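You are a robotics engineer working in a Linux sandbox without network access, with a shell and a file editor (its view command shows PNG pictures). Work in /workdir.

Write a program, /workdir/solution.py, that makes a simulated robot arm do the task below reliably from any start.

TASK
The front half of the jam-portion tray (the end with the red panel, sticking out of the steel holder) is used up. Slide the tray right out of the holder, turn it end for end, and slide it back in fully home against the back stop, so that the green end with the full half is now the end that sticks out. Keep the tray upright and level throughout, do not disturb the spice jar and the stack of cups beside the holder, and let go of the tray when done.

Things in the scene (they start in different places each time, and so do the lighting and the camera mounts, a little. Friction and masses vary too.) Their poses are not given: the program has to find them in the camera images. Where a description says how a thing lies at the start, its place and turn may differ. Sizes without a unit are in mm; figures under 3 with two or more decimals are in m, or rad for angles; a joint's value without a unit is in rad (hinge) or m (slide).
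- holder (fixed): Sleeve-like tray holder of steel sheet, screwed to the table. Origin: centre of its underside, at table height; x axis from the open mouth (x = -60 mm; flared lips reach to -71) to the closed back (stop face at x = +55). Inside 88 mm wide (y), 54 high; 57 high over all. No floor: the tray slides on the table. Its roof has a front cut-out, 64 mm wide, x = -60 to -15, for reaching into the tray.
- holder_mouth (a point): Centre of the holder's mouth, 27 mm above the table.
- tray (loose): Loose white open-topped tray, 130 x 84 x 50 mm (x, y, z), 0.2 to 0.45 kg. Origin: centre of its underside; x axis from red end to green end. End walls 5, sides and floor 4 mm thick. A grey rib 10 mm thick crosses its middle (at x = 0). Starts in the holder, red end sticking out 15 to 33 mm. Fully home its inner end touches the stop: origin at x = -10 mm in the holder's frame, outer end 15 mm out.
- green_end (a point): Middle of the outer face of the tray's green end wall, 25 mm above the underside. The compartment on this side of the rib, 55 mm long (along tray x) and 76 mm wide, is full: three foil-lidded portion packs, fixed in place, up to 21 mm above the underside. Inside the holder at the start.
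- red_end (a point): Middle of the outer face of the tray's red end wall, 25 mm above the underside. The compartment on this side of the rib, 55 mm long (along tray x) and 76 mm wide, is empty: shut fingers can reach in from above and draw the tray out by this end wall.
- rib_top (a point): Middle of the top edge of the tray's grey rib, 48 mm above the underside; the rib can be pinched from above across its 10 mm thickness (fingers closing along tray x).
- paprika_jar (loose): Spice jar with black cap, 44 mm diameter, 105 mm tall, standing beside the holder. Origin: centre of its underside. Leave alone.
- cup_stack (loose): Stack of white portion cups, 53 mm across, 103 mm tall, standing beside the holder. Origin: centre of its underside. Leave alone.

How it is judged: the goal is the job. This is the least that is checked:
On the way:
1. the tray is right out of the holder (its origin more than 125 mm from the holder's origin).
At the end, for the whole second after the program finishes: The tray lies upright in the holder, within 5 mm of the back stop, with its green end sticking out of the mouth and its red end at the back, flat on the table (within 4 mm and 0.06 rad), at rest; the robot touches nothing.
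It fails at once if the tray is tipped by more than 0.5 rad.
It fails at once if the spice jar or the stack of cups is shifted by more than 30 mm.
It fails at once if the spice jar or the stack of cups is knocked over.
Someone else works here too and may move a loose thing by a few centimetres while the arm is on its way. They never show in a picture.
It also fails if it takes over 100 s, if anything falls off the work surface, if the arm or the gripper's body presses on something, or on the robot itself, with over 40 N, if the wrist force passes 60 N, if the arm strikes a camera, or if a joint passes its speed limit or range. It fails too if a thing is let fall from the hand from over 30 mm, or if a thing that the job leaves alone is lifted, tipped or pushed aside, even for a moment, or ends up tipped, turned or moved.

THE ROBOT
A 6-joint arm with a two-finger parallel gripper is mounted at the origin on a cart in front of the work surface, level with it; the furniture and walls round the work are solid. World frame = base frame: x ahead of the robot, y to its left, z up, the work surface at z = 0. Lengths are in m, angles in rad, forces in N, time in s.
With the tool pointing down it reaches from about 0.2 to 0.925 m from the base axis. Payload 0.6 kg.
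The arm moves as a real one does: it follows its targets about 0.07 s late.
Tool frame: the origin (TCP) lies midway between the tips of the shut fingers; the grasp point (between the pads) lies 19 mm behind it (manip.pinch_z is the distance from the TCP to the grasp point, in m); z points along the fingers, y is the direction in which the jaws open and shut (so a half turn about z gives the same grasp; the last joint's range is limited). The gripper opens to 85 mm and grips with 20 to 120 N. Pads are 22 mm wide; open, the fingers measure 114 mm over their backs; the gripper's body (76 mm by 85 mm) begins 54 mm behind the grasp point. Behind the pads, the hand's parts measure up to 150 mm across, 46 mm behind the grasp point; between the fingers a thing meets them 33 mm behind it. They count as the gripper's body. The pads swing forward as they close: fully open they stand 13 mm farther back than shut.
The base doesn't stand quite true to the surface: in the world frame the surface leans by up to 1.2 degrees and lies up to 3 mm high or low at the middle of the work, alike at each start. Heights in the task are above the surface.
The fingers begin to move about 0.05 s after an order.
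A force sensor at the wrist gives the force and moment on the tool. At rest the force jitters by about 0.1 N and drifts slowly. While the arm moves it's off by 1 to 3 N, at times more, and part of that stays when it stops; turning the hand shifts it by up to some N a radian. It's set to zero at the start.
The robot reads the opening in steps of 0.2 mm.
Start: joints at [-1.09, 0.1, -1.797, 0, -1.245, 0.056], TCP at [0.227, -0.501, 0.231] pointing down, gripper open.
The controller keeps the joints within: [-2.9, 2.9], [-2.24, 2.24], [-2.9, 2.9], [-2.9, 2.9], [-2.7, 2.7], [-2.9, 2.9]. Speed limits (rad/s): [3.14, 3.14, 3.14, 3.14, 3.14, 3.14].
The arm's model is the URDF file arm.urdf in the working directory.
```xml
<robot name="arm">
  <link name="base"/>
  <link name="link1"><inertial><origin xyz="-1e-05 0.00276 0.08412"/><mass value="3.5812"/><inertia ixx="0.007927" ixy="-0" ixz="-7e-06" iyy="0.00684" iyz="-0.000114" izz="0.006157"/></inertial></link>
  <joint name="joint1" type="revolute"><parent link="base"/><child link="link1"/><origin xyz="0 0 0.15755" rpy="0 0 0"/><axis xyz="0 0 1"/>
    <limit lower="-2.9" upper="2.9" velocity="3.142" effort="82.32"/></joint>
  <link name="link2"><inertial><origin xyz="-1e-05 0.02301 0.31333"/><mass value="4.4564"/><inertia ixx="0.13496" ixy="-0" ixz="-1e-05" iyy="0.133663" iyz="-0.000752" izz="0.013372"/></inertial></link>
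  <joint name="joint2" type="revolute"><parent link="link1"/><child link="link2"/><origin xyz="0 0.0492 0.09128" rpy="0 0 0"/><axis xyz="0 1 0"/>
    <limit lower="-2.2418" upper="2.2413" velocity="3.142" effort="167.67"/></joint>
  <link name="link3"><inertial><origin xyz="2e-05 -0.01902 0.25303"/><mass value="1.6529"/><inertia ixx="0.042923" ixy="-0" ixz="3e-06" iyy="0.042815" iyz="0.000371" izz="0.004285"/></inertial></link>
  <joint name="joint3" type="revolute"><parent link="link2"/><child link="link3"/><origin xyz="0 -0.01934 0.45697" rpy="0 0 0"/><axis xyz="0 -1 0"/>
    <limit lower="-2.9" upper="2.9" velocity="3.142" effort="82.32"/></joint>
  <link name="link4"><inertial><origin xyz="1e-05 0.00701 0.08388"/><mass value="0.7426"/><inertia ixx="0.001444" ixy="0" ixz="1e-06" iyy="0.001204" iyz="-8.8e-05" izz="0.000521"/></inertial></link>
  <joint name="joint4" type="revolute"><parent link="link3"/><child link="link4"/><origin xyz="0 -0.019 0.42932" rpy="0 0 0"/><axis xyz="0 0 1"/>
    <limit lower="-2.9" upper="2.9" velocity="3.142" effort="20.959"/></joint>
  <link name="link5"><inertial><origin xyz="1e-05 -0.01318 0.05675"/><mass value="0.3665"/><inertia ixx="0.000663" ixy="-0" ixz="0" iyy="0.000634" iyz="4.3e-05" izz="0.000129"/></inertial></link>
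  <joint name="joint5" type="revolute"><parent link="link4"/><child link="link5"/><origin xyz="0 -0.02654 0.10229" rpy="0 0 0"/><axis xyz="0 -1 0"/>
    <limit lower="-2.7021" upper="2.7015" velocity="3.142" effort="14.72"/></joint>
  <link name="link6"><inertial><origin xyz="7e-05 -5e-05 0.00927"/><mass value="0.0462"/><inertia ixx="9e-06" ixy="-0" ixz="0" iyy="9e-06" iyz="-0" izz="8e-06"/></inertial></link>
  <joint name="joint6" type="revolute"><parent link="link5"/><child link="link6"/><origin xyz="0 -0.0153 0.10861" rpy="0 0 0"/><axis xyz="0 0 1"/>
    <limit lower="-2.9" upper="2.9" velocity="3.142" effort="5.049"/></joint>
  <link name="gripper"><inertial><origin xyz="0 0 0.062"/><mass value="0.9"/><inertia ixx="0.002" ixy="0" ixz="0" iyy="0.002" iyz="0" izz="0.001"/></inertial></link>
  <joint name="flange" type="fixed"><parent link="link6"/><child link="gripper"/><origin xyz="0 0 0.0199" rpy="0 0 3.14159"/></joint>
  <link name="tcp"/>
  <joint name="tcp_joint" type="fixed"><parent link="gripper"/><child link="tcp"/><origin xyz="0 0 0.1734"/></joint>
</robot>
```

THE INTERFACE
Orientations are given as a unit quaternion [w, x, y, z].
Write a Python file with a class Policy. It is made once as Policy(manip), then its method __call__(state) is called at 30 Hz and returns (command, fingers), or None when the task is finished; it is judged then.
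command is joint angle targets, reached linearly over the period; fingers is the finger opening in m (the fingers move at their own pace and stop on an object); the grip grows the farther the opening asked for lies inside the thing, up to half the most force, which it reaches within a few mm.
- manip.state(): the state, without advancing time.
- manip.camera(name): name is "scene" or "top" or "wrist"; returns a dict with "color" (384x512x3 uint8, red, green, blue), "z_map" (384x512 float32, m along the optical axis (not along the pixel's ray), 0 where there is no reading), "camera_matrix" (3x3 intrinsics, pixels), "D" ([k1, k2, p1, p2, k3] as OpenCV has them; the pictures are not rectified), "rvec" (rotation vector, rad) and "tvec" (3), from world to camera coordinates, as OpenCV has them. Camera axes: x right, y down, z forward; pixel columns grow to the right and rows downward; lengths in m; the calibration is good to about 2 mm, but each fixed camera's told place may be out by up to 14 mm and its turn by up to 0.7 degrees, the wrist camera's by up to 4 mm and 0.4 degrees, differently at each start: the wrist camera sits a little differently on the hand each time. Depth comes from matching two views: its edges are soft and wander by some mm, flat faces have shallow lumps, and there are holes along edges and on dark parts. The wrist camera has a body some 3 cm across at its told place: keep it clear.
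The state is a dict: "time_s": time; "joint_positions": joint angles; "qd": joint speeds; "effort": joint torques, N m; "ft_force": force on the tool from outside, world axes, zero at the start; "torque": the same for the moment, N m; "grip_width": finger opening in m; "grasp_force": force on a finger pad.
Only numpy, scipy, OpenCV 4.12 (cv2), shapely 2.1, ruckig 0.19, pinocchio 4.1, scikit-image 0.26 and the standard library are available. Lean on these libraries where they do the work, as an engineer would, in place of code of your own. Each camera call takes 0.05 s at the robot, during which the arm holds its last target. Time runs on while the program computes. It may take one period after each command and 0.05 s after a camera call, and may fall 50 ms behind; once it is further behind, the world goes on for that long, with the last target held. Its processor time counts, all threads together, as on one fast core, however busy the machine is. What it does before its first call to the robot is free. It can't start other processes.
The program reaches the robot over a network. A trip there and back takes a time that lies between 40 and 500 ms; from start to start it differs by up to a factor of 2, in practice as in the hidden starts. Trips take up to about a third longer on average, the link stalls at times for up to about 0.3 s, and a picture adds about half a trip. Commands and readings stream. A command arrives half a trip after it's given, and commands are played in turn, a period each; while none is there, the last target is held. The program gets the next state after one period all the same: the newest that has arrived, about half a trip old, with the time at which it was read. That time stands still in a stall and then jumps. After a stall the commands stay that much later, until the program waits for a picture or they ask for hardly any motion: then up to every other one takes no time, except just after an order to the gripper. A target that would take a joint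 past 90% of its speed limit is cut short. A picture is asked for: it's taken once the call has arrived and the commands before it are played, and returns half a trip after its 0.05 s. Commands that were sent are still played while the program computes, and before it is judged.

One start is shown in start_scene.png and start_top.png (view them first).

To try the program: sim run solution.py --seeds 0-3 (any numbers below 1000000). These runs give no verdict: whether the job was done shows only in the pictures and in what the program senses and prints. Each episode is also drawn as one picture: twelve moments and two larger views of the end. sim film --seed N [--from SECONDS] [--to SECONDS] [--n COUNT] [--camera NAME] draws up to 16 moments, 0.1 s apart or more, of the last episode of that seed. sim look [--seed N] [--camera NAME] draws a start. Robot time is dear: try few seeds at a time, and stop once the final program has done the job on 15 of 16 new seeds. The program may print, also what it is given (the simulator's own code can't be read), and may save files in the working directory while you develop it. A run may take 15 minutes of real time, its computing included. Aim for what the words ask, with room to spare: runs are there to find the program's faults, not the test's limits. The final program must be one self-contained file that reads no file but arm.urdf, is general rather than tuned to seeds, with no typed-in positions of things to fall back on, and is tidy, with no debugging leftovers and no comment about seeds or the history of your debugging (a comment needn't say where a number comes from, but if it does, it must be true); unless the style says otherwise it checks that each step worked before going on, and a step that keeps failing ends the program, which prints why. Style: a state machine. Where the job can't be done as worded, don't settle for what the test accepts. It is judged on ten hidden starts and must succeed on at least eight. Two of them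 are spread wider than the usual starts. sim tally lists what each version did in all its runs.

View /workdir/start_scene.png

View /workdir/start_top.png

```bash
cd /workdir; ls -la; cat arm.urdf | head -50; sim --help; sim run --help; sim look --help; nproc
```

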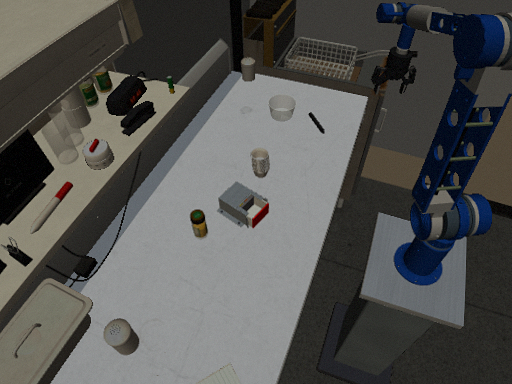

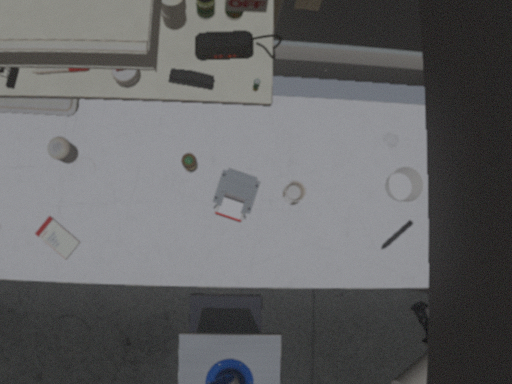

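```text
total 648
drwxr-xr-x  3 agent agent   4096 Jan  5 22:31 .
drwxr-xr-x 23 root  root    4096 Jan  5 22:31 ..
-rw-r--r--  1 agent agent   3026 Jan  1  1970 arm.urdf
drwxr-xr-x  2 agent agent   4096 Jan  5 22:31 pics
-rw-r--r--  1 agent agent 330529 Jan  1  1970 start_scene.png
-rw-r--r--  1 agent agent 312084 Jan  1  1970 start_top.png
<robot name="arm">
  <link name="base"/>
  <link name="link1"><inertial><origin xyz="-1e-05 0.00276 0.08412"/><mass value="3.5812"/><inertia ixx="0.007927" ixy="-0" ixz="-7e-06" iyy="0.00684" iyz="-0.000114" izz="0.006157"/></inertial></link>
  <joint name="joint1" type="revolute"><parent link="base"/><child link="link1"/><origin xyz="0 0 0.15755" rpy="0 0 0"/><axis xyz="0 0 1"/>
    <limit lower="-2.9" upper="2.9" velocity="3.142" effort="82.32"/></joint>
  <link name="link2"><inertial><origin xyz="-1e-05 0.02301 0.31333"/><mass value="4.4564"/><inertia ixx="0.13496" ixy="-0" ixz="-1e-05" iyy="0.133663" iyz="-0.000752" izz="0.013372"/></inertial></link>
  <joint name="joint2" type="revolute"><parent link="link1"/><child link="link2"/><origin xyz="0 0.0492 0.09128" rpy="0 0 0"/><axis xyz="0 1 0"/>
    <limit lower="-2.2418" upper="2.2413" velocity="3.142" effort="167.67"/></joint>
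  <link name="link3"><inertial><origin xyz="2e-05 -0.01902 0.25303"/><mass value="1.6529"/><inertia ixx="0.042923" ixy="-0" ixz="3e-06" iyy="0.042815" iyz="0.000371" izz="0.004285"/></inertial></link>
  <joint name="joint3" type="revolute"><parent link="link2"/><child link="link3"/><origin xyz="0 -0.01934 0.45697" rpy="0 0 0"/><axis xyz="0 -1 0"/>
    <limit lower="-2.9" upper="2.9" velocity="3.142" effort="82.32"/></joint>
  <link name="link4"><inertial><origin xyz="1e-05 0.00701 0.08388"/><mass value="0.7426"/><inertia ixx="0.001444" ixy="0" ixz="1e-06" iyy="0.001204" iyz="-8.8e-05" izz="0.000521"/></inertial></link>
  <joint name="joint4" type="revolute"><parent link="link3"/><child link="link4"/><origin xyz="0 -0.019 0.42932" rpy="0 0 0"/><axis xyz="0 0 1"/>
    <limit lower="-2.9" upper="2.9" velocity="3.142" effort="20.959"/></joint>
  <link name="link5"><inertial><origin xyz="1e-05 -0.01318 0.05675"/><mass value="0.3665"/><inertia ixx="0.000663" ixy="-0" ixz="0" iyy="0.000634" iyz="4.3e-05" izz="0.000129"/></inertial></link>
  <joint name="joint5" type="revolute"><parent link="link4"/><child link="link5"/><origin xyz="0 -0.02654 0.10229" rpy="0 0 0"/><axis xyz="0 -1 0"/>
    <limit lower="-2.7021" upper="2.7015" velocity="3.142" effort="14.72"/></joint>
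  <link name="link6"><inertial><origin xyz="7e-05 -5e-05 0.00927"/><mass value="0.0462"/><inertia ixx="9e-06" ixy="-0" ixz="0" iyy="9e-06" iyz="-0" izz="8e-06"/></inertial></link>
  <joint name="joint6" type="revolute"><parent link="link5"/><child link="link6"/><origin xyz="0 -0.0153 0.10861" rpy="0 0 0"/><axis xyz="0 0 1"/>
    <limit lower="-2.9" upper="2.9" velocity="3.142" effort="5.049"/></joint>
  <link name="gripper"><inertial><origin xyz="0 0 0.062"/><mass value="0.9"/><inertia ixx="0.002" ixy="0" ixz="0" iyy="0.002" iyz="0" izz="0.001"/></inertial></link>
  <joint name="flange" type="fixed"><parent link="link6"/><child link="gripper"/><origin xyz="0 0 0.0199" rpy="0 0 3.14159"/></joint>
  <link name="tcp"/>
  <joint name="tcp_joint" type="fixed"><parent link="gripper"/><child link="tcp"/><origin xyz="0 0 0.1734"/></joint>
</robot>usage: sim [-h] {run,look,film,tally} ...

positional arguments:
  {run,look,film,tally}

options:
  -h, --help            show this help message and exit
usage: sim run [-h] [--seeds SEEDS] [--film] program

positional arguments:
  program

options:
  -h, --help     show this help message and exit
  --seeds SEEDS
  --film
usage: sim look [-h] [--seed SEED] [--camera CAMERA]

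options:
  -h, --help       show this help message and exit
  --seed SEED
  --camera CAMERA
4
```

```bash
cd /workdir; for s in 1 2 3 4 5 6 7 8 9 10 11 12; do sim look --seed $s --camera top; done; sim look --seed 1 --camera wrist; sim look --seed 1; ls pics; sim film --help; which python python3; python3 -c "import cv2, pinocchio, ruckig; print('ok')"; python3 -c "import matplotlib"
```

```text
picture: /workdir/pics/look_1.png
picture: /workdir/pics/look_2.png
picture: /workdir/pics/look_3.png
picture: /workdir/pics/look_4.png
picture: /workdir/pics/look_5.png
picture: /workdir/pics/look_6.png
picture: /workdir/pics/look_7.png
picture: /workdir/pics/look_8.png
picture: /workdir/pics/look_9.png
picture: /workdir/pics/look_10.png
picture: /workdir/pics/look_11.png
picture: /workdir/pics/look_12.png
picture: /workdir/pics/look_13.png
picture: /workdir/pics/look_14.png
look_1.png
look_10.png
look_11.png
look_12.png
look_13.png
look_14.png
look_2.png
look_3.png
look_4.png
look_5.png
look_6.png
look_7.png
look_8.png
look_9.png
usage: sim film [-h] [--seed SEED] [--from START] [--to STOP] [--n N]
                [--camera CAMERA]

options:
  -h, --help       show this help message and exit
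  --seed SEED
  --from START
  --to STOP
  --n N
  --camera CAMERA
/bin/python
/bin/python3
ok
Traceback (most recent call last):
  File "<string>", line 1, in <module>
    import matplotlib
ModuleNotFoundError: No module named 'matplotlib'
```

```bash
cd /workdir; python3 -c "
import cv2,numpy as np
im=[cv2.imread(f'pics/look_{i}.png') for i in range(1,15)]
print([i.shape for i in im])
im=[cv2.resize(i,(512,384)) for i in im]
cv2.imwrite('m.png',np.vstack([np.hstack(im[i*3:i*3+3]) for i in range(4)]))
cv2.imwrite('m2.png',np.hstack(im[12:]))
"
```

View /workdir/m.png

View /workdir/m2.png

```text
[(384, 512, 3), (384, 512, 3), (384, 512, 3), (384, 512, 3), (384, 512, 3), (384, 512, 3), (384, 512, 3), (384, 512, 3), (384, 512, 3), (384, 512, 3), (384, 512, 3), (384, 512, 3), (384, 512, 3), (384, 512, 3)]
```

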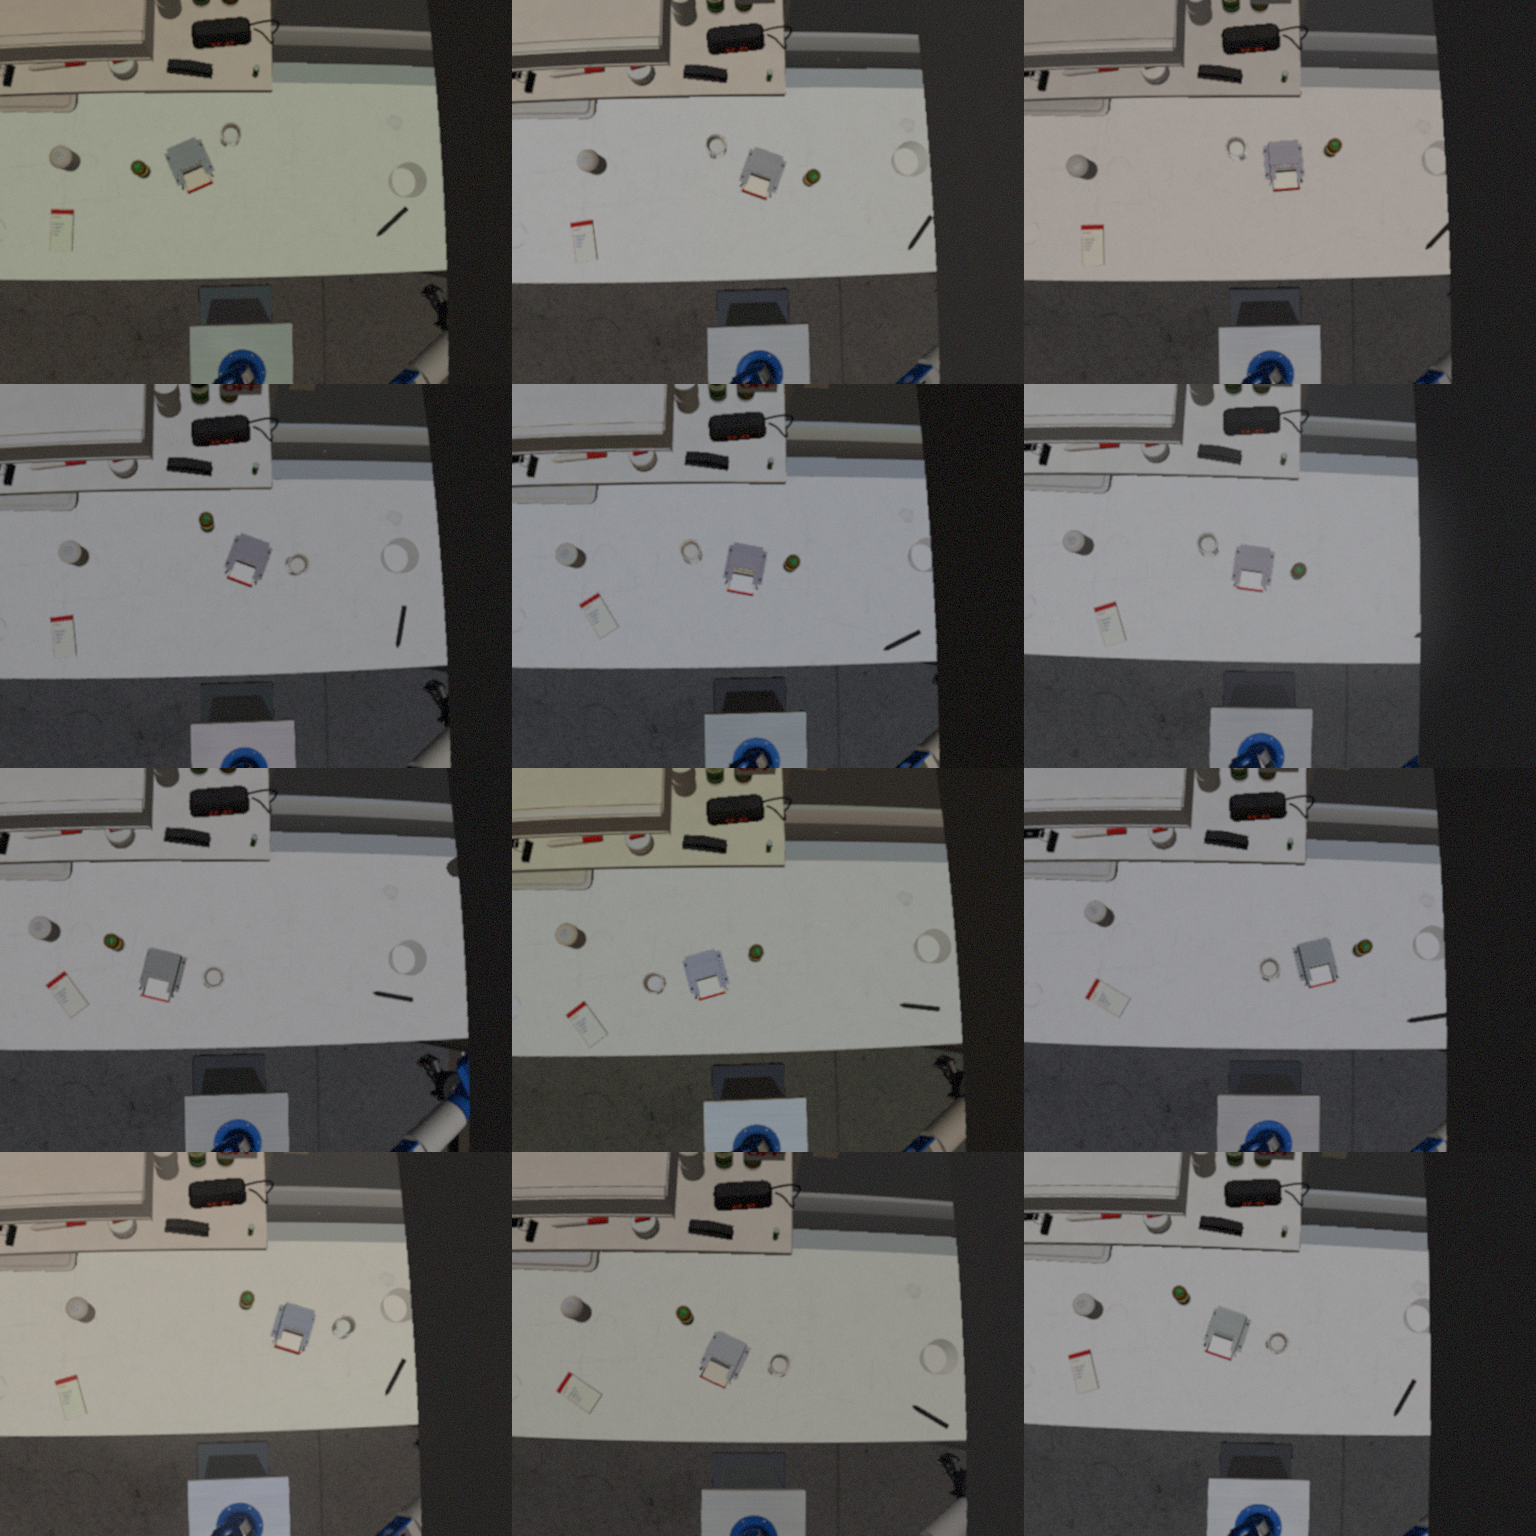

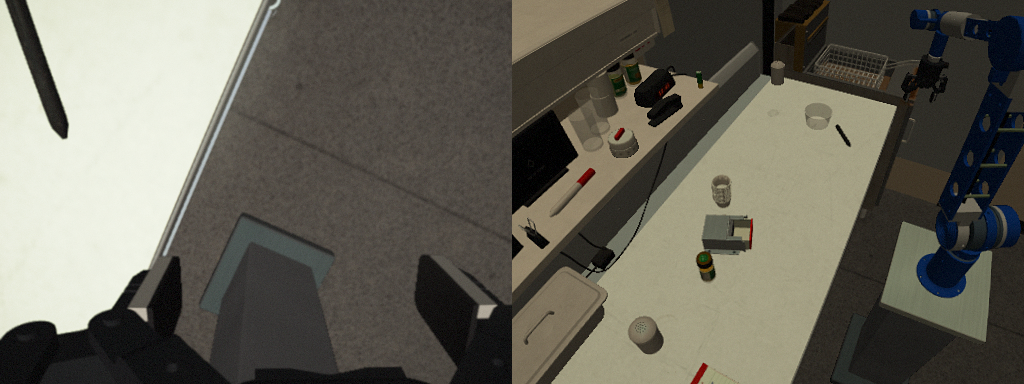

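```bash
cd /workdir; mkdir -p dev data; cat > dev/probe0.py <<'E'
import pickle, numpy as np, time
class Policy:
    def __init__(s, m): s.m=m
    def __call__(s, st):
        d={'st':st,'pinch':s.m.pinch_z}
        print(st, [a for a in dir(s.m) if not a.startswith('_')])
        for n in ('top','scene','wrist'):
            d[n]=s.m.camera(n); print(n, s.m.state()['time_s'], {k:v for k,v in d[n].items() if k not in('color','z_map')})
        pickle.dump(d,open('data/p0_%d.pkl'%(abs(d['top']['tvec'][0])*1e6),'wb'))
        return None
E
sim run dev/probe0.py --seeds 7-8; ls data
```

```text
seed 7: ran (2.7 s)
  peaks (forces smoothed over 0.04 s; joint_speed as a share of its limit): {'wrist_N': 0.01, 'joint_speed': 0.0}
  printed:
    {'time_s': 0.0, 'joint_positions': array([-1.08960913e+00,  9.98167055e-02, -1.79843319e+00,  5.06108955e-05,
           -1.24475243e+00,  5.63960477e-02]), 'qd': array([-0.00026078, -0.00011106,  0.00021588,  0.00026106,  0.00028951,
           -0.00031934]), 'effort': array([ 1.61988272e-01, -1.88661725e+01,  1.40159767e+01, -3.92896942e-01,
            6.33234813e-03, -3.77183285e-02]), 'ft_force': array([0., 0., 0.]), 'torque': array([ 0.00493781, -0.00172111, -0.0045591 ]), 'grasp_force': 0.0, 'grip_width': 0.085312} ['Unreachable', 'camera', 'pinch_z', 'state']
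    top 0.3083 {'camera_matrix': array([[435.96004947,   0.        , 256.16285605],
           [  0.        , 435.96004947, 190.66353884],
           [  0.        ,   0.        ,   1.        ]]), 'D': array([-0.13579592,  0.        ,  0.        ,  0.        ,  0.        ]), 'rvec': array([-2.20832005,  2.2230362 , -0.19513201]), 'tvec': array([-0.06420144,  0.56896851,  1.30910794])}
    scene 0.775 {'camera_matrix': array([[358.147508  ,   0.        , 252.64682614],
           [  0.        , 358.147508  , 192.93096518],
           [  0.        ,   0.        ,   1.        ]]), 'D': array([-0.09692861,  0.        ,  0.        ,  0.        ,  0.        ]), 'rvec': array([ 0.60622383, -2.72428253,  1.06673461]), 'tvec': array([0.49949237, 0.26626078, 1.03667697])}
    wrist 1.25 {'camera_matrix': array([[394.30189121,   0.        , 259.2550774 ],
           [  0.        , 394.30189121, 191.98715191],
           [  0.        ,   0.        ,   1.        ]]), 'D': array([-0.06447786,  0.        ,  0.        ,  0.        ,  0.        ]), 'rvec': array([-0.64501805,  2.99255053,  0.39524458]), 'tvec': array([0.01756582, 0.4961593 , 0.52008437])}
seed 8: ran (2.41 s)
  peaks (forces smoothed over 0.04 s; joint_speed as a share of its limit): {'wrist_N': 0.01, 'joint_speed': 0.0}
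  printed:
    {'time_s': 0.0, 'joint_positions': array([-1.08960624e+00,  9.98141764e-02, -1.79843896e+00,  6.01191682e-05,
           -1.24474991e+00,  5.64051312e-02]), 'qd': array([-0.00021117,  0.00015617,  0.00021085,  0.00018967, -0.00046595,
            0.00044816]), 'effort': array([ 1.57908645e-01, -1.89186024e+01,  1.39933881e+01, -3.93721390e-01,
           -5.05569599e-04, -9.51191878e-03]), 'ft_force': array([0., 0., 0.]), 'torque': array([-0.004694  ,  0.00164394,  0.0009968 ]), 'grasp_force': 0.0, 'grip_width': 0.085312} ['Unreachable', 'camera', 'pinch_z', 'state']
    top 0.25 {'camera_matrix': array([[435.96004947,   0.        , 256.16285605],
           [  0.        , 435.96004947, 190.66353884],
           [  0.        ,   0.        ,   1.        ]]), 'D': array([-0.13579592,  0.        ,  0.        ,  0.        ,  0.        ]), 'rvec': array([ 2.17018175, -2.22557243,  0.20720636]), 'tvec': array([-0.04498883,  0.58745877,  1.32457458])}
    scene 0.6333 {'camera_matrix': array([[358.147508  ,   0.        , 252.64682614],
           [  0.        , 358.147508  , 192.93096518],
           [  0.        ,   0.        ,   1.        ]]), 'D': array([-0.09692861,  0.        ,  0.        ,  0.        ,  0.        ]), 'rvec': array([ 0.66371548, -2.71058219,  1.06754699]), 'tvec': array([0.51198981, 0.29687328, 1.04949778])}
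    wrist 1.0083 {'camera_matrix': array([[394.30189121,   0.        , 259.2550774 ],
           [  0.        , 394.30189121, 191.98715191],
           [  0.        ,   0.        ,   1.        ]]), 'D': array([-0.06447786,  0.        ,  0.        ,  0.        ,  0.        ]), 'rvec': array([-0.64501783,  2.99255064,  0.39524443]), 'tvec': array([0.01756017, 0.4961572 , 0.52008661])}
2 run
p0_44988.pkl
p0_64201.pkl
```

```bash
cd /workdir; cat > dev/common.py <<'E'
import pickle, numpy as np, cv2, pinocchio as pin
np.set_printoptions(precision=4,suppress=True,linewidth=160)
model=pin.buildModelFromUrdf('/workdir/arm.urdf'); data=model.createData(); fid=model.getFrameId('tcp')
def fk(q):
    pin.framesForwardKinematics(model,data,np.array(q)); return data.oMf[fid].homogeneous.copy()
def camT(c):
    T=np.eye(4); R=cv2.Rodrigues(c['rvec'])[0]; T[:3,:3]=R.T; T[:3,3]=-R.T@c['tvec']; return T
def cloud(c):
    u,v=np.meshgrid(np.arange(512.),np.arange(384.))
    n=cv2.undistortPoints(np.stack([u,v],-1).reshape(-1,1,2),c['camera_matrix'],c['D']).reshape(384,512,2)
    P=np.dstack([n,np.ones((384,512))])*c['z_map'][...,None]
    T=camT(c); P=P@T[:3,:3].T+T[:3,3]; P[c['z_map']==0]=np.nan; return P
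def hmap(P,lo=-0.01,hi=0.11):
    h=cv2.applyColorMap(np.uint8(np.clip((np.nan_to_num(P[...,2])-lo)/(hi-lo),0,1)*255),cv2.COLORMAP_TURBO); h[np.isnan(P[...,2])]=0; return h
E
cat > dev/a.py <<'E'
from common import *
import glob
rows=[]
for f in sorted(glob.glob('data/p0*'))[:1]:
    d=pickle.load(open(f,'rb')); print(d['pinch'])
    T=fk(d['st']['joint_positions']); print(T); print(np.linalg.inv(T)@camT(d['wrist'])); print(camT(d['top']));print(camT(d['scene']))
    for n in('top','scene','wrist'):
        P=cloud(d[n]); rows.append(np.hstack([d[n]['color'][...,::-1],hmap(P)]))
    P=cloud(d['top'])
    for u,v in [(200,280),(200,110),(200,85),(100,40),(430,200),(460,200),(500,200),(195,195),(20,200),(350,100),(350,60)]: print(u,v,P[v,u])
cv2.imwrite('m.png',np.vstack(rows))
E
python3 dev/a.py
```

View /workdir/m.png

```text
0.0187
[[ 0.4121 -0.9111 -0.0006  0.2264]
 [-0.9111 -0.4121  0.0013 -0.5005]
 [-0.0014  0.     -1.      0.2306]
 [ 0.      0.      0.      1.    ]]
[[-0.0002 -0.9661 -0.2582  0.0646]
 [ 1.     -0.0001 -0.0003 -0.0173]
 [ 0.0003 -0.2582  0.9661 -0.1429]
 [ 0.      0.      0.      1.    ]]
[[-0.0293 -0.9933  0.1113  0.4347]
 [-0.9968  0.0208 -0.0768  0.0446]
 [ 0.0739 -0.1132 -0.9908  1.3823]
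 [ 0.      0.      0.      1.    ]]
[[-0.8901 -0.346   0.2967  0.247 ]
 [-0.4554  0.6481 -0.6104  0.6814]
 [ 0.0189 -0.6785 -0.7344  0.9625]
 [ 0.      0.      0.      1.    ]]
200 280 [0.3147 0.1205 0.0181]
200 110 [0.8567 0.113  0.006 ]
200 85 [0.7938 0.0926 0.408 ]
100 40 [0.7481 0.2321 0.7419]
430 200 [ 0.5457 -0.646   0.0051]
460 200 [ 0.4496 -0.0658  1.1927]
500 200 [ 0.4468 -0.0666  1.2225]
195 195 [0.5734 0.1282 0.0659]
20 200 [0.5752 0.6933 0.007 ]
350 100 [ 0.8919 -0.3897 -0.0015]
350 60 [ 0.9909 -0.3664  0.1025]
```

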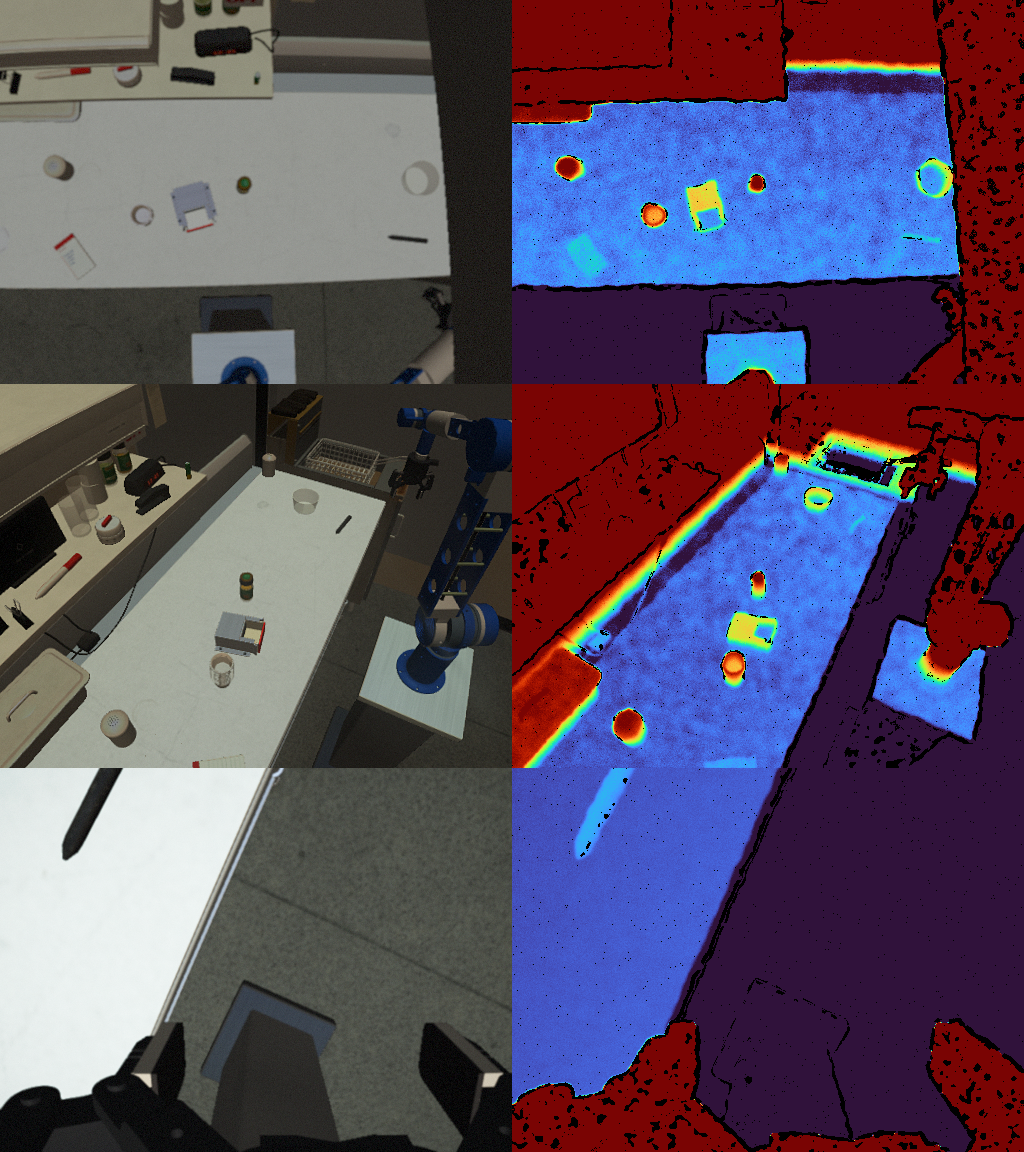

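```bash
cd /workdir; cat > dev/probe1.py <<'E'
import pickle, numpy as np, cv2, pinocchio as pin, ruckig
DT=1/30
def cloud(c):
    u,v=np.meshgrid(np.arange(512.),np.arange(384.))
    n=cv2.undistortPoints(np.stack([u,v],-1).reshape(-1,1,2),c['camera_matrix'],c['D']).reshape(384,512,2)
    P=np.dstack([n,np.ones((384,512))])*c['z_map'][...,None]
    R=cv2.Rodrigues(c['rvec'])[0]; P=(P-c['tvec'])@R; P[c['z_map']==0]=np.nan; return P
def coarse(c):
    P=cloud(c); ok=(abs(P[...,2])<0.03)&(P[...,0]>0.3); Q=P[ok][::10]
    for t in(0.03,0.008,0.005):
        A=np.c_[Q[:,:2],np.ones(len(Q))]; k=np.linalg.lstsq(A,Q[:,2],rcond=None)[0]; Q=Q[abs(A@k-Q[:,2])<t]
    h=P[...,2]-P[...,:2]@k[:2]-k[2]
    m=cv2.morphologyEx(np.uint8((h>0.045)&(h<0.068)),cv2.MORPH_CLOSE,np.ones((3,3)));m=cv2.morphologyEx(m,cv2.MORPH_OPEN,np.ones((9,9)))
    n,l,s,_=cv2.connectedComponentsWithStats(m); i=1+np.argmax(s[1:,4]); cen=np.nanmean(P[l==i],0)
    col=c['color'].astype(float); red=(col[...,0]>1.5*col[...,1])&(col[...,0]>1.5*col[...,2])&(np.linalg.norm(P[...,:2]-cen[:2],axis=2)<0.125)&(P[...,0]<cen[0]-0.05)
    r=np.nanmean(P[red],0); d=cen[:2]-r[:2]; d/=np.linalg.norm(d)
    return cen[:2]-0.02*d,np.arctan2(d[1],d[0])
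class Policy:
    def __init__(s,m):
        s.m=m; s.model=pin.buildModelFromUrdf('arm.urdf'); s.data=s.model.createData(); s.f=s.model.getFrameId('tcp'); s.g=s.run(); s.w=0.085; s.log=[]
    def fk(s,q):
        pin.framesForwardKinematics(s.model,s.data,q); return s.data.oMf[s.f].copy()
    def ik(s,p):
        c,n=np.cos(p[3]),np.sin(p[3]); T=pin.SE3(np.array([[c,n,0],[n,-c,0],[0,0,-1.]]),np.array(p[:3]))
        for _ in range(4):
            e=pin.log6(s.fk(s.q).actInv(T)).vector; J=pin.computeFrameJacobian(s.model,s.data,s.q,s.f); s.q=s.q+np.linalg.solve(J,e)
    def move(s,p):
        i=ruckig.InputParameter(4); i.current_position=list(s.p); i.target_position=list(p); i.max_velocity=[.3,.3,.3,1.5]; i.max_acceleration=[.8,.8,.8,4]; i.max_jerk=[5,5,5,20]; i.synchronization=ruckig.Synchronization.Phase
        t=ruckig.Trajectory(4); ruckig.Ruckig(4).calculate(i,t)
        for k in np.arange(DT,t.duration+DT,DT):
            s.p=np.array(t.at_time(min(k,t.duration))[0]); s.ik(s.p); yield
    def run(s):
        s.q=np.array(s.st['joint_positions']); T=s.fk(s.q); s.p=np.r_[T.translation,np.arctan2(T.rotation[1,0],T.rotation[0,0])]
        d={'top':s.m.camera('top'),'scene':s.m.camera('scene'),'w':[]}; c,a=coarse(d['top']); print(c,a); d['c']=(c,a)
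        R=np.array([[np.cos(a),-np.sin(a)],[np.sin(a),np.cos(a)]])
        yield from s.move([*(c+R@[-.04,0]),0.23,a-np.pi/2])
        for x,y,z,t,w in [(-.03,.04,.20,-1,.085),(-.03,.04,.14,-1,.085),(-.06,0,.14,0,.085),(-.03,-.04,.14,1,.085),(-.03,-.04,.14,1,0),(-.10,-.04,.14,1,0),(-.05,0,.085,1,0)]:
            s.w=w
            yield from s.move([*(c+R@[x,y]),z,a+t*np.pi/2])
            for _ in range(20): yield
            im=s.m.camera('wrist'); d['w'].append((im,s.m.state()))
        d['log']=s.log
        pickle.dump(d,open('data/p1_%d.pkl'%(abs(d['top']['tvec'][0])*1e6),'wb'))
    def __call__(s,st):
        s.st=st
        try: next(s.g)
        except StopIteration: return None
        s.log.append((st,s.q.copy()))
        return s.q,s.w
E
cat > dev/a.py <<'E'
from common import *
import glob, probe1
for f in sorted(glob.glob('data/p0*')):
    d=pickle.load(open(f,'rb')); print(probe1.coarse(d['top']))
E
python3 dev/a.py && sim run dev/probe1.py --seeds 5-7; ls data
```

```text
(array([0.5484, 0.1359]), np.float64(0.21469674292824947))
(array([0.5316, 0.2228]), np.float64(-0.3224638032502909))
seed 5: ran (17.6 s)
  peaks (forces smoothed over 0.04 s; joint_speed as a share of its limit): {'wrist_N': 1.86, 'joint_speed': 0.47}
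  printed:
    [0.61902096 0.01946034] 0.07814240067313452
seed 6: ran (17.69 s)
  peaks (forces smoothed over 0.04 s; joint_speed as a share of its limit): {'wrist_N': 2.23, 'joint_speed': 0.47}
  printed:
    [0.59548136 0.0348976 ] -0.11400069149103133
seed 7: ran (19.4 s)
  peaks (forces smoothed over 0.04 s; joint_speed as a share of its limit): {'wrist_N': 2.53, 'joint_speed': 0.48}
  printed:
    [0.53161582 0.22279443] -0.3224638032502909
seed 5 drawn, picture: /workdir/pics/film_5_5.png
seed 6 drawn, picture: /workdir/pics/film_5_6.png
seed 7 drawn, picture: /workdir/pics/film_5_7.png
3 run
p0_44988.pkl
p0_64201.pkl
p1_33262.pkl
p1_64201.pkl
p1_70416.pkl
```

```bash
cd /workdir; cat > dev/a.py <<'E'
from common import *
import glob
fs=sorted(glob.glob('data/p1*'))
rows=[]
for f in fs:
    d=pickle.load(open(f,'rb'))
    rows.append(np.hstack([d['w'][i][0]['color'][...,::-1] for i in (1,2,4,6)]))
    rows.append(np.hstack([hmap(cloud(d['w'][i][0]),-0.01,0.07) for i in (1,2,4,6)]))
    for im,st in d['w']:
        P=cloud(im); Q=P[abs(P[...,2])<0.02][::7]
        for t in(0.006,0.003,0.002,.002):
            A=np.c_[Q[:,:2]-d['c'][0],np.ones(len(Q))]; k=np.linalg.lstsq(A,Q[:,2],rcond=None)[0]; r=A@k-Q[:,2];Q=Q[abs(r)<t]
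        h=P[...,2]-(P[...,:2]-d['c'][0])@k[:2]-k[2]
        L=[l for l in d['log'] if l[0]['time_s']<st['time_s']-0.01][-1]
        print(k*1000,'%.2f roof %.2f'%(r.std()*1000,1000*np.median(h[(h>.052)&(h<.062)])),(np.linalg.inv(fk(st['joint_positions']))@camT(im))[:3,3], 1000*(fk(st['joint_positions'])-fk(L[1]))[:3,3],st['ft_force'],st['grip_width'])
cv2.imwrite('m.png',np.vstack(rows[:4]))
cv2.imwrite('m2.png',np.hstack([cv2.resize(pickle.load(open(f,'rb'))['w'][1][0]['color'][...,::-1],None,fx=2,fy=2,interpolation=cv2.INTER_CUBIC) for f in fs[1:]]))
E
python3 dev/a.py
```

View /workdir/m.png

View /workdir/m2.png

```text
[-13.4412  -0.0963  -4.0756] 0.75 roof 57.45 [ 0.0646 -0.0173 -0.1429] [-0.0376 -0.0593 -0.0056] [ 0.2309 -0.2407  0.2559] 0.085064
[-13.5296   0.1314  -4.0312] 0.70 roof 57.44 [ 0.0646 -0.0173 -0.1429] [ 0.0025 -0.0596 -0.0048] [ 0.5593 -0.3134 -0.0089] 0.085064
[-13.0926   0.5408  -4.0868] 0.70 roof 57.46 [ 0.0646 -0.0173 -0.1429] [ 0.0299 -0.0316  0.118 ] [-0.0462 -0.5036  0.1739] 0.085064
[-13.3249   0.943   -4.1556] 0.70 roof 57.43 [ 0.0646 -0.0173 -0.1429] [-0.0044 -0.1321 -0.0008] [ 0.4526 -1.2114  0.1381] 0.085064
[-13.5394   1.0535  -4.1745] 0.70 roof 57.48 [ 0.0646 -0.0173 -0.1429] [ 0.0293 -0.0816 -0.0025] [ 0.289  -1.1275  0.0229] 0.0
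[-13.2451   1.1143  -4.1691] 0.70 roof 57.40 [ 0.0646 -0.0173 -0.1429] [-0.03   -0.0215 -0.0613] [ 0.6616 -1.3495 -0.0413] 0.0
[-12.3433   0.4262  -3.9265] 0.69 roof 57.30 [ 0.0646 -0.0173 -0.1429] [0.1792 0.131  0.3706] [ 0.2842 -1.5196 -0.0503] 0.0
[-12.1151   4.0822  -0.6029] 0.75 roof 57.54 [ 0.0646 -0.0173 -0.1429] [-0.0655  0.2301  0.2054] [-0.1698 -0.4844  0.2796] 0.085064
[-12.0417   4.2995  -0.4738] 0.70 roof 57.55 [ 0.0646 -0.0173 -0.1429] [ 0.0143 -0.0658 -0.0081] [ 0.0904 -0.4748  0.2985] 0.085064
[-16.5532   0.6252  -0.5885] 0.69 roof 57.52 [ 0.0646 -0.0173 -0.1429] [0.0441 0.0099 0.1761] [-0.5336  0.3052  0.2032] 0.085064
[-13.0294  -3.7672  -0.5988] 0.70 roof 57.54 [ 0.0646 -0.0173 -0.1429] [-0.004   0.0547  0.0133] [-1.1975  0.3331  0.0751] 0.085064
[-13.0467  -3.5575  -0.6063] 0.71 roof 57.54 [ 0.0646 -0.0173 -0.1429] [ 0.0061 -0.057  -0.03  ] [-1.0963  0.2014  0.1696] 0.0
[-12.4543  -3.2648  -0.4119] 0.71 roof 57.49 [ 0.0646 -0.0173 -0.1429] [ 0.0292 -0.0544 -0.0001] [-1.1649 -0.1409  0.0979] 0.0
[-12.5082  -4.4469  -0.0733] 0.69 roof 57.45 [ 0.0646 -0.0172 -0.143 ] [ 0.2258 -0.034   0.4788] [-0.9735 -0.1126  0.0402] 0.0
[-10.4915   1.8645   0.0195] 0.74 roof 57.56 [ 0.0645 -0.0173 -0.1429] [0.025  0.0735 0.069 ] [ 0.1678 -0.5931  0.0116] 0.085064
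[-10.5497   2.0209   0.1772] 0.70 roof 57.56 [ 0.0646 -0.0173 -0.1429] [-0.015  -0.0559 -0.0081] [ 0.3171 -0.0797 -0.0123] 0.085064
[-14.8245   3.1355  -0.0072] 0.70 roof 57.56 [ 0.0646 -0.0173 -0.1429] [ 0.0396 -0.0248  0.1444] [-0.8289  0.2001  0.2516] 0.085064
[-16.1789  -1.064   -0.095 ] 0.70 roof 57.54 [ 0.0646 -0.0173 -0.1429] [-0.0014 -0.1337 -0.0125] [-1.2214 -1.3777  0.1885] 0.085064
[-16.333  -0.867  -0.114] 0.70 roof 57.58 [ 0.0646 -0.0173 -0.1429] [ 0.0397 -0.1361 -0.0013] [-1.3423 -1.4414  0.0913] 0.0
[-15.9815  -0.7804  -0.2797] 0.70 roof 57.50 [ 0.0646 -0.0173 -0.1429] [-0.0302  0.129  -0.0654] [-1.1172 -1.4016  0.0031] 0.0
[-15.5333  -1.4528   0.2365] 0.68 roof 57.49 [ 0.0645 -0.0173 -0.1429] [ 0.2711 -0.0232  0.5312] [-1.0199 -1.2997 -0.0879] 0.0
```

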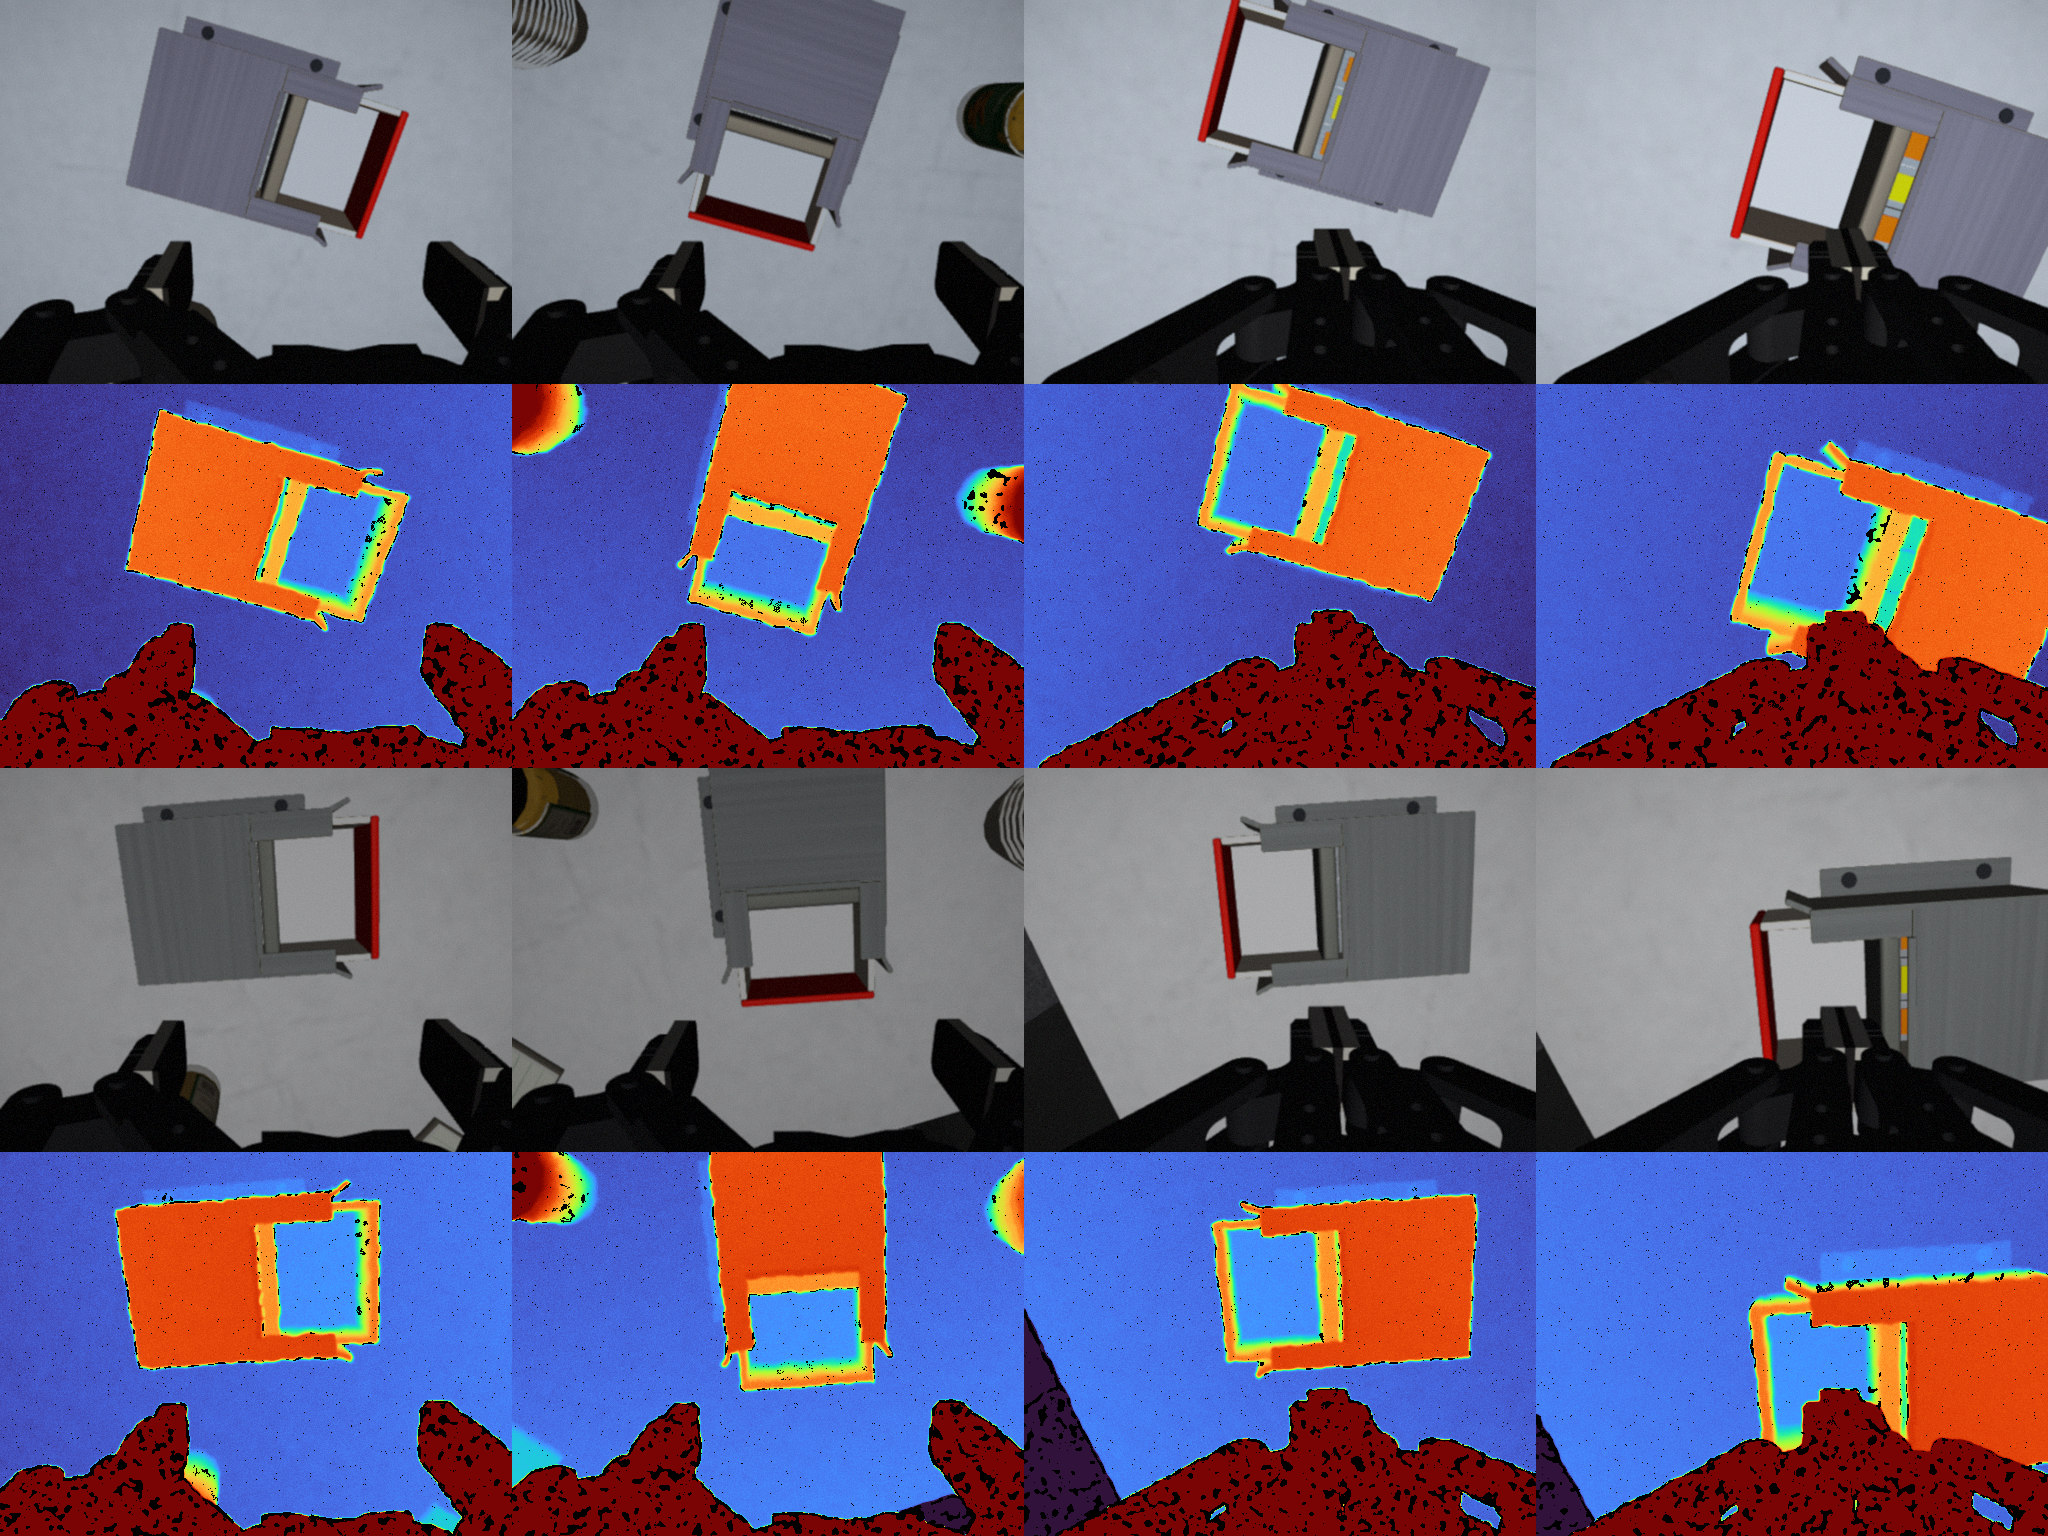

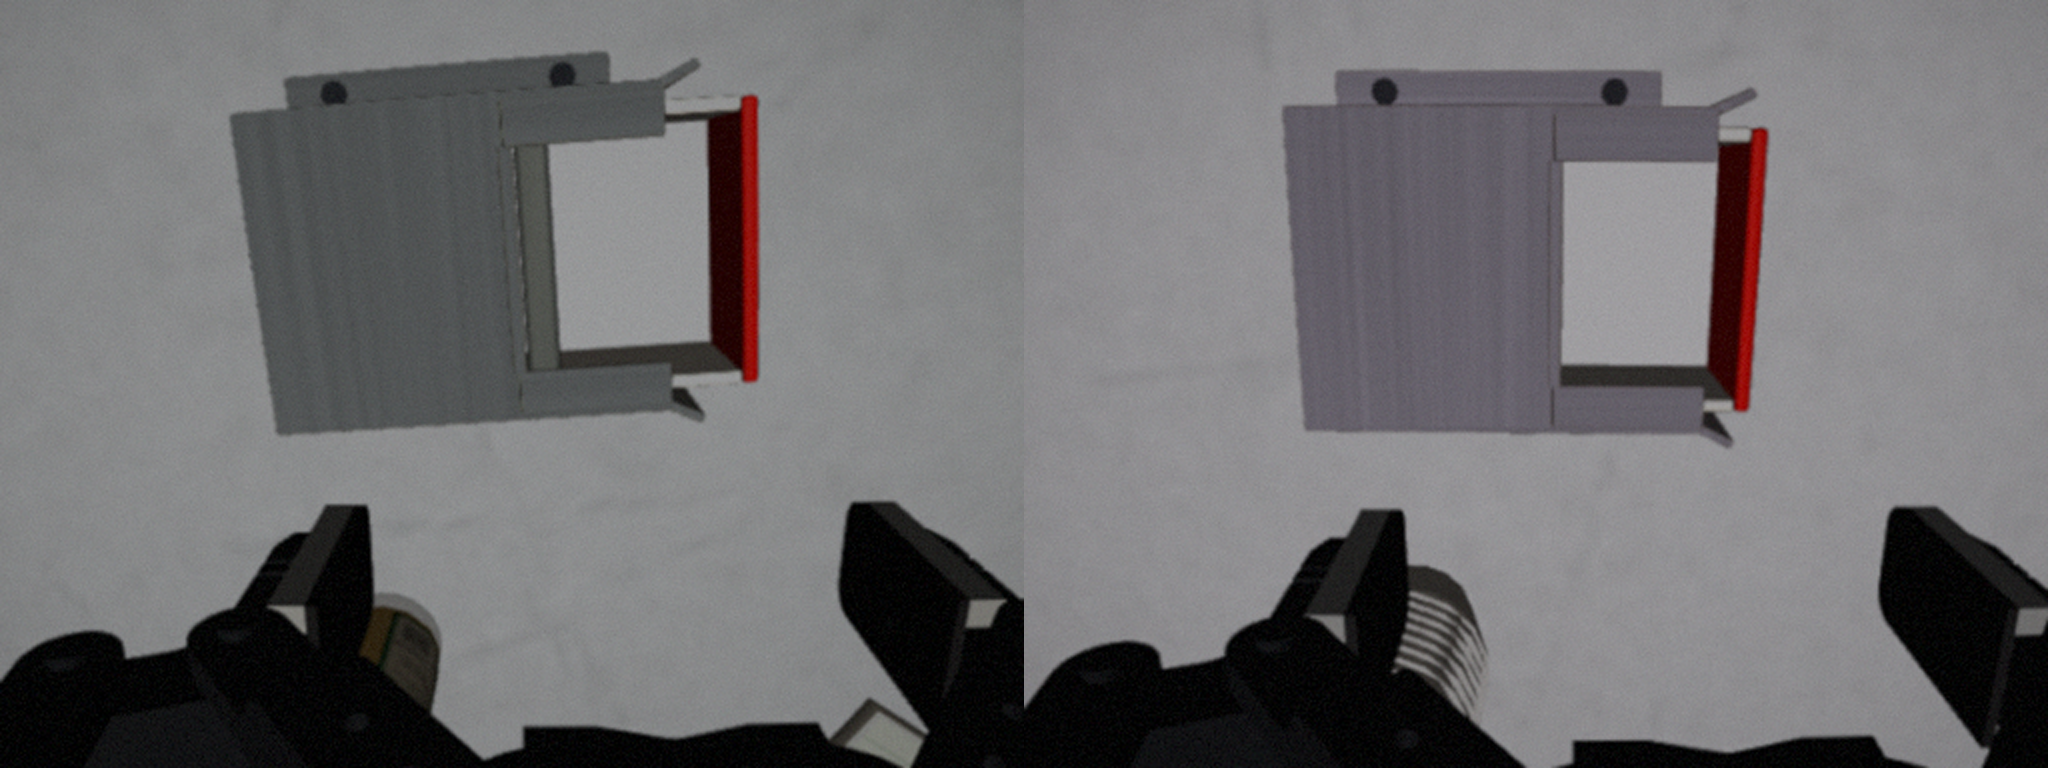

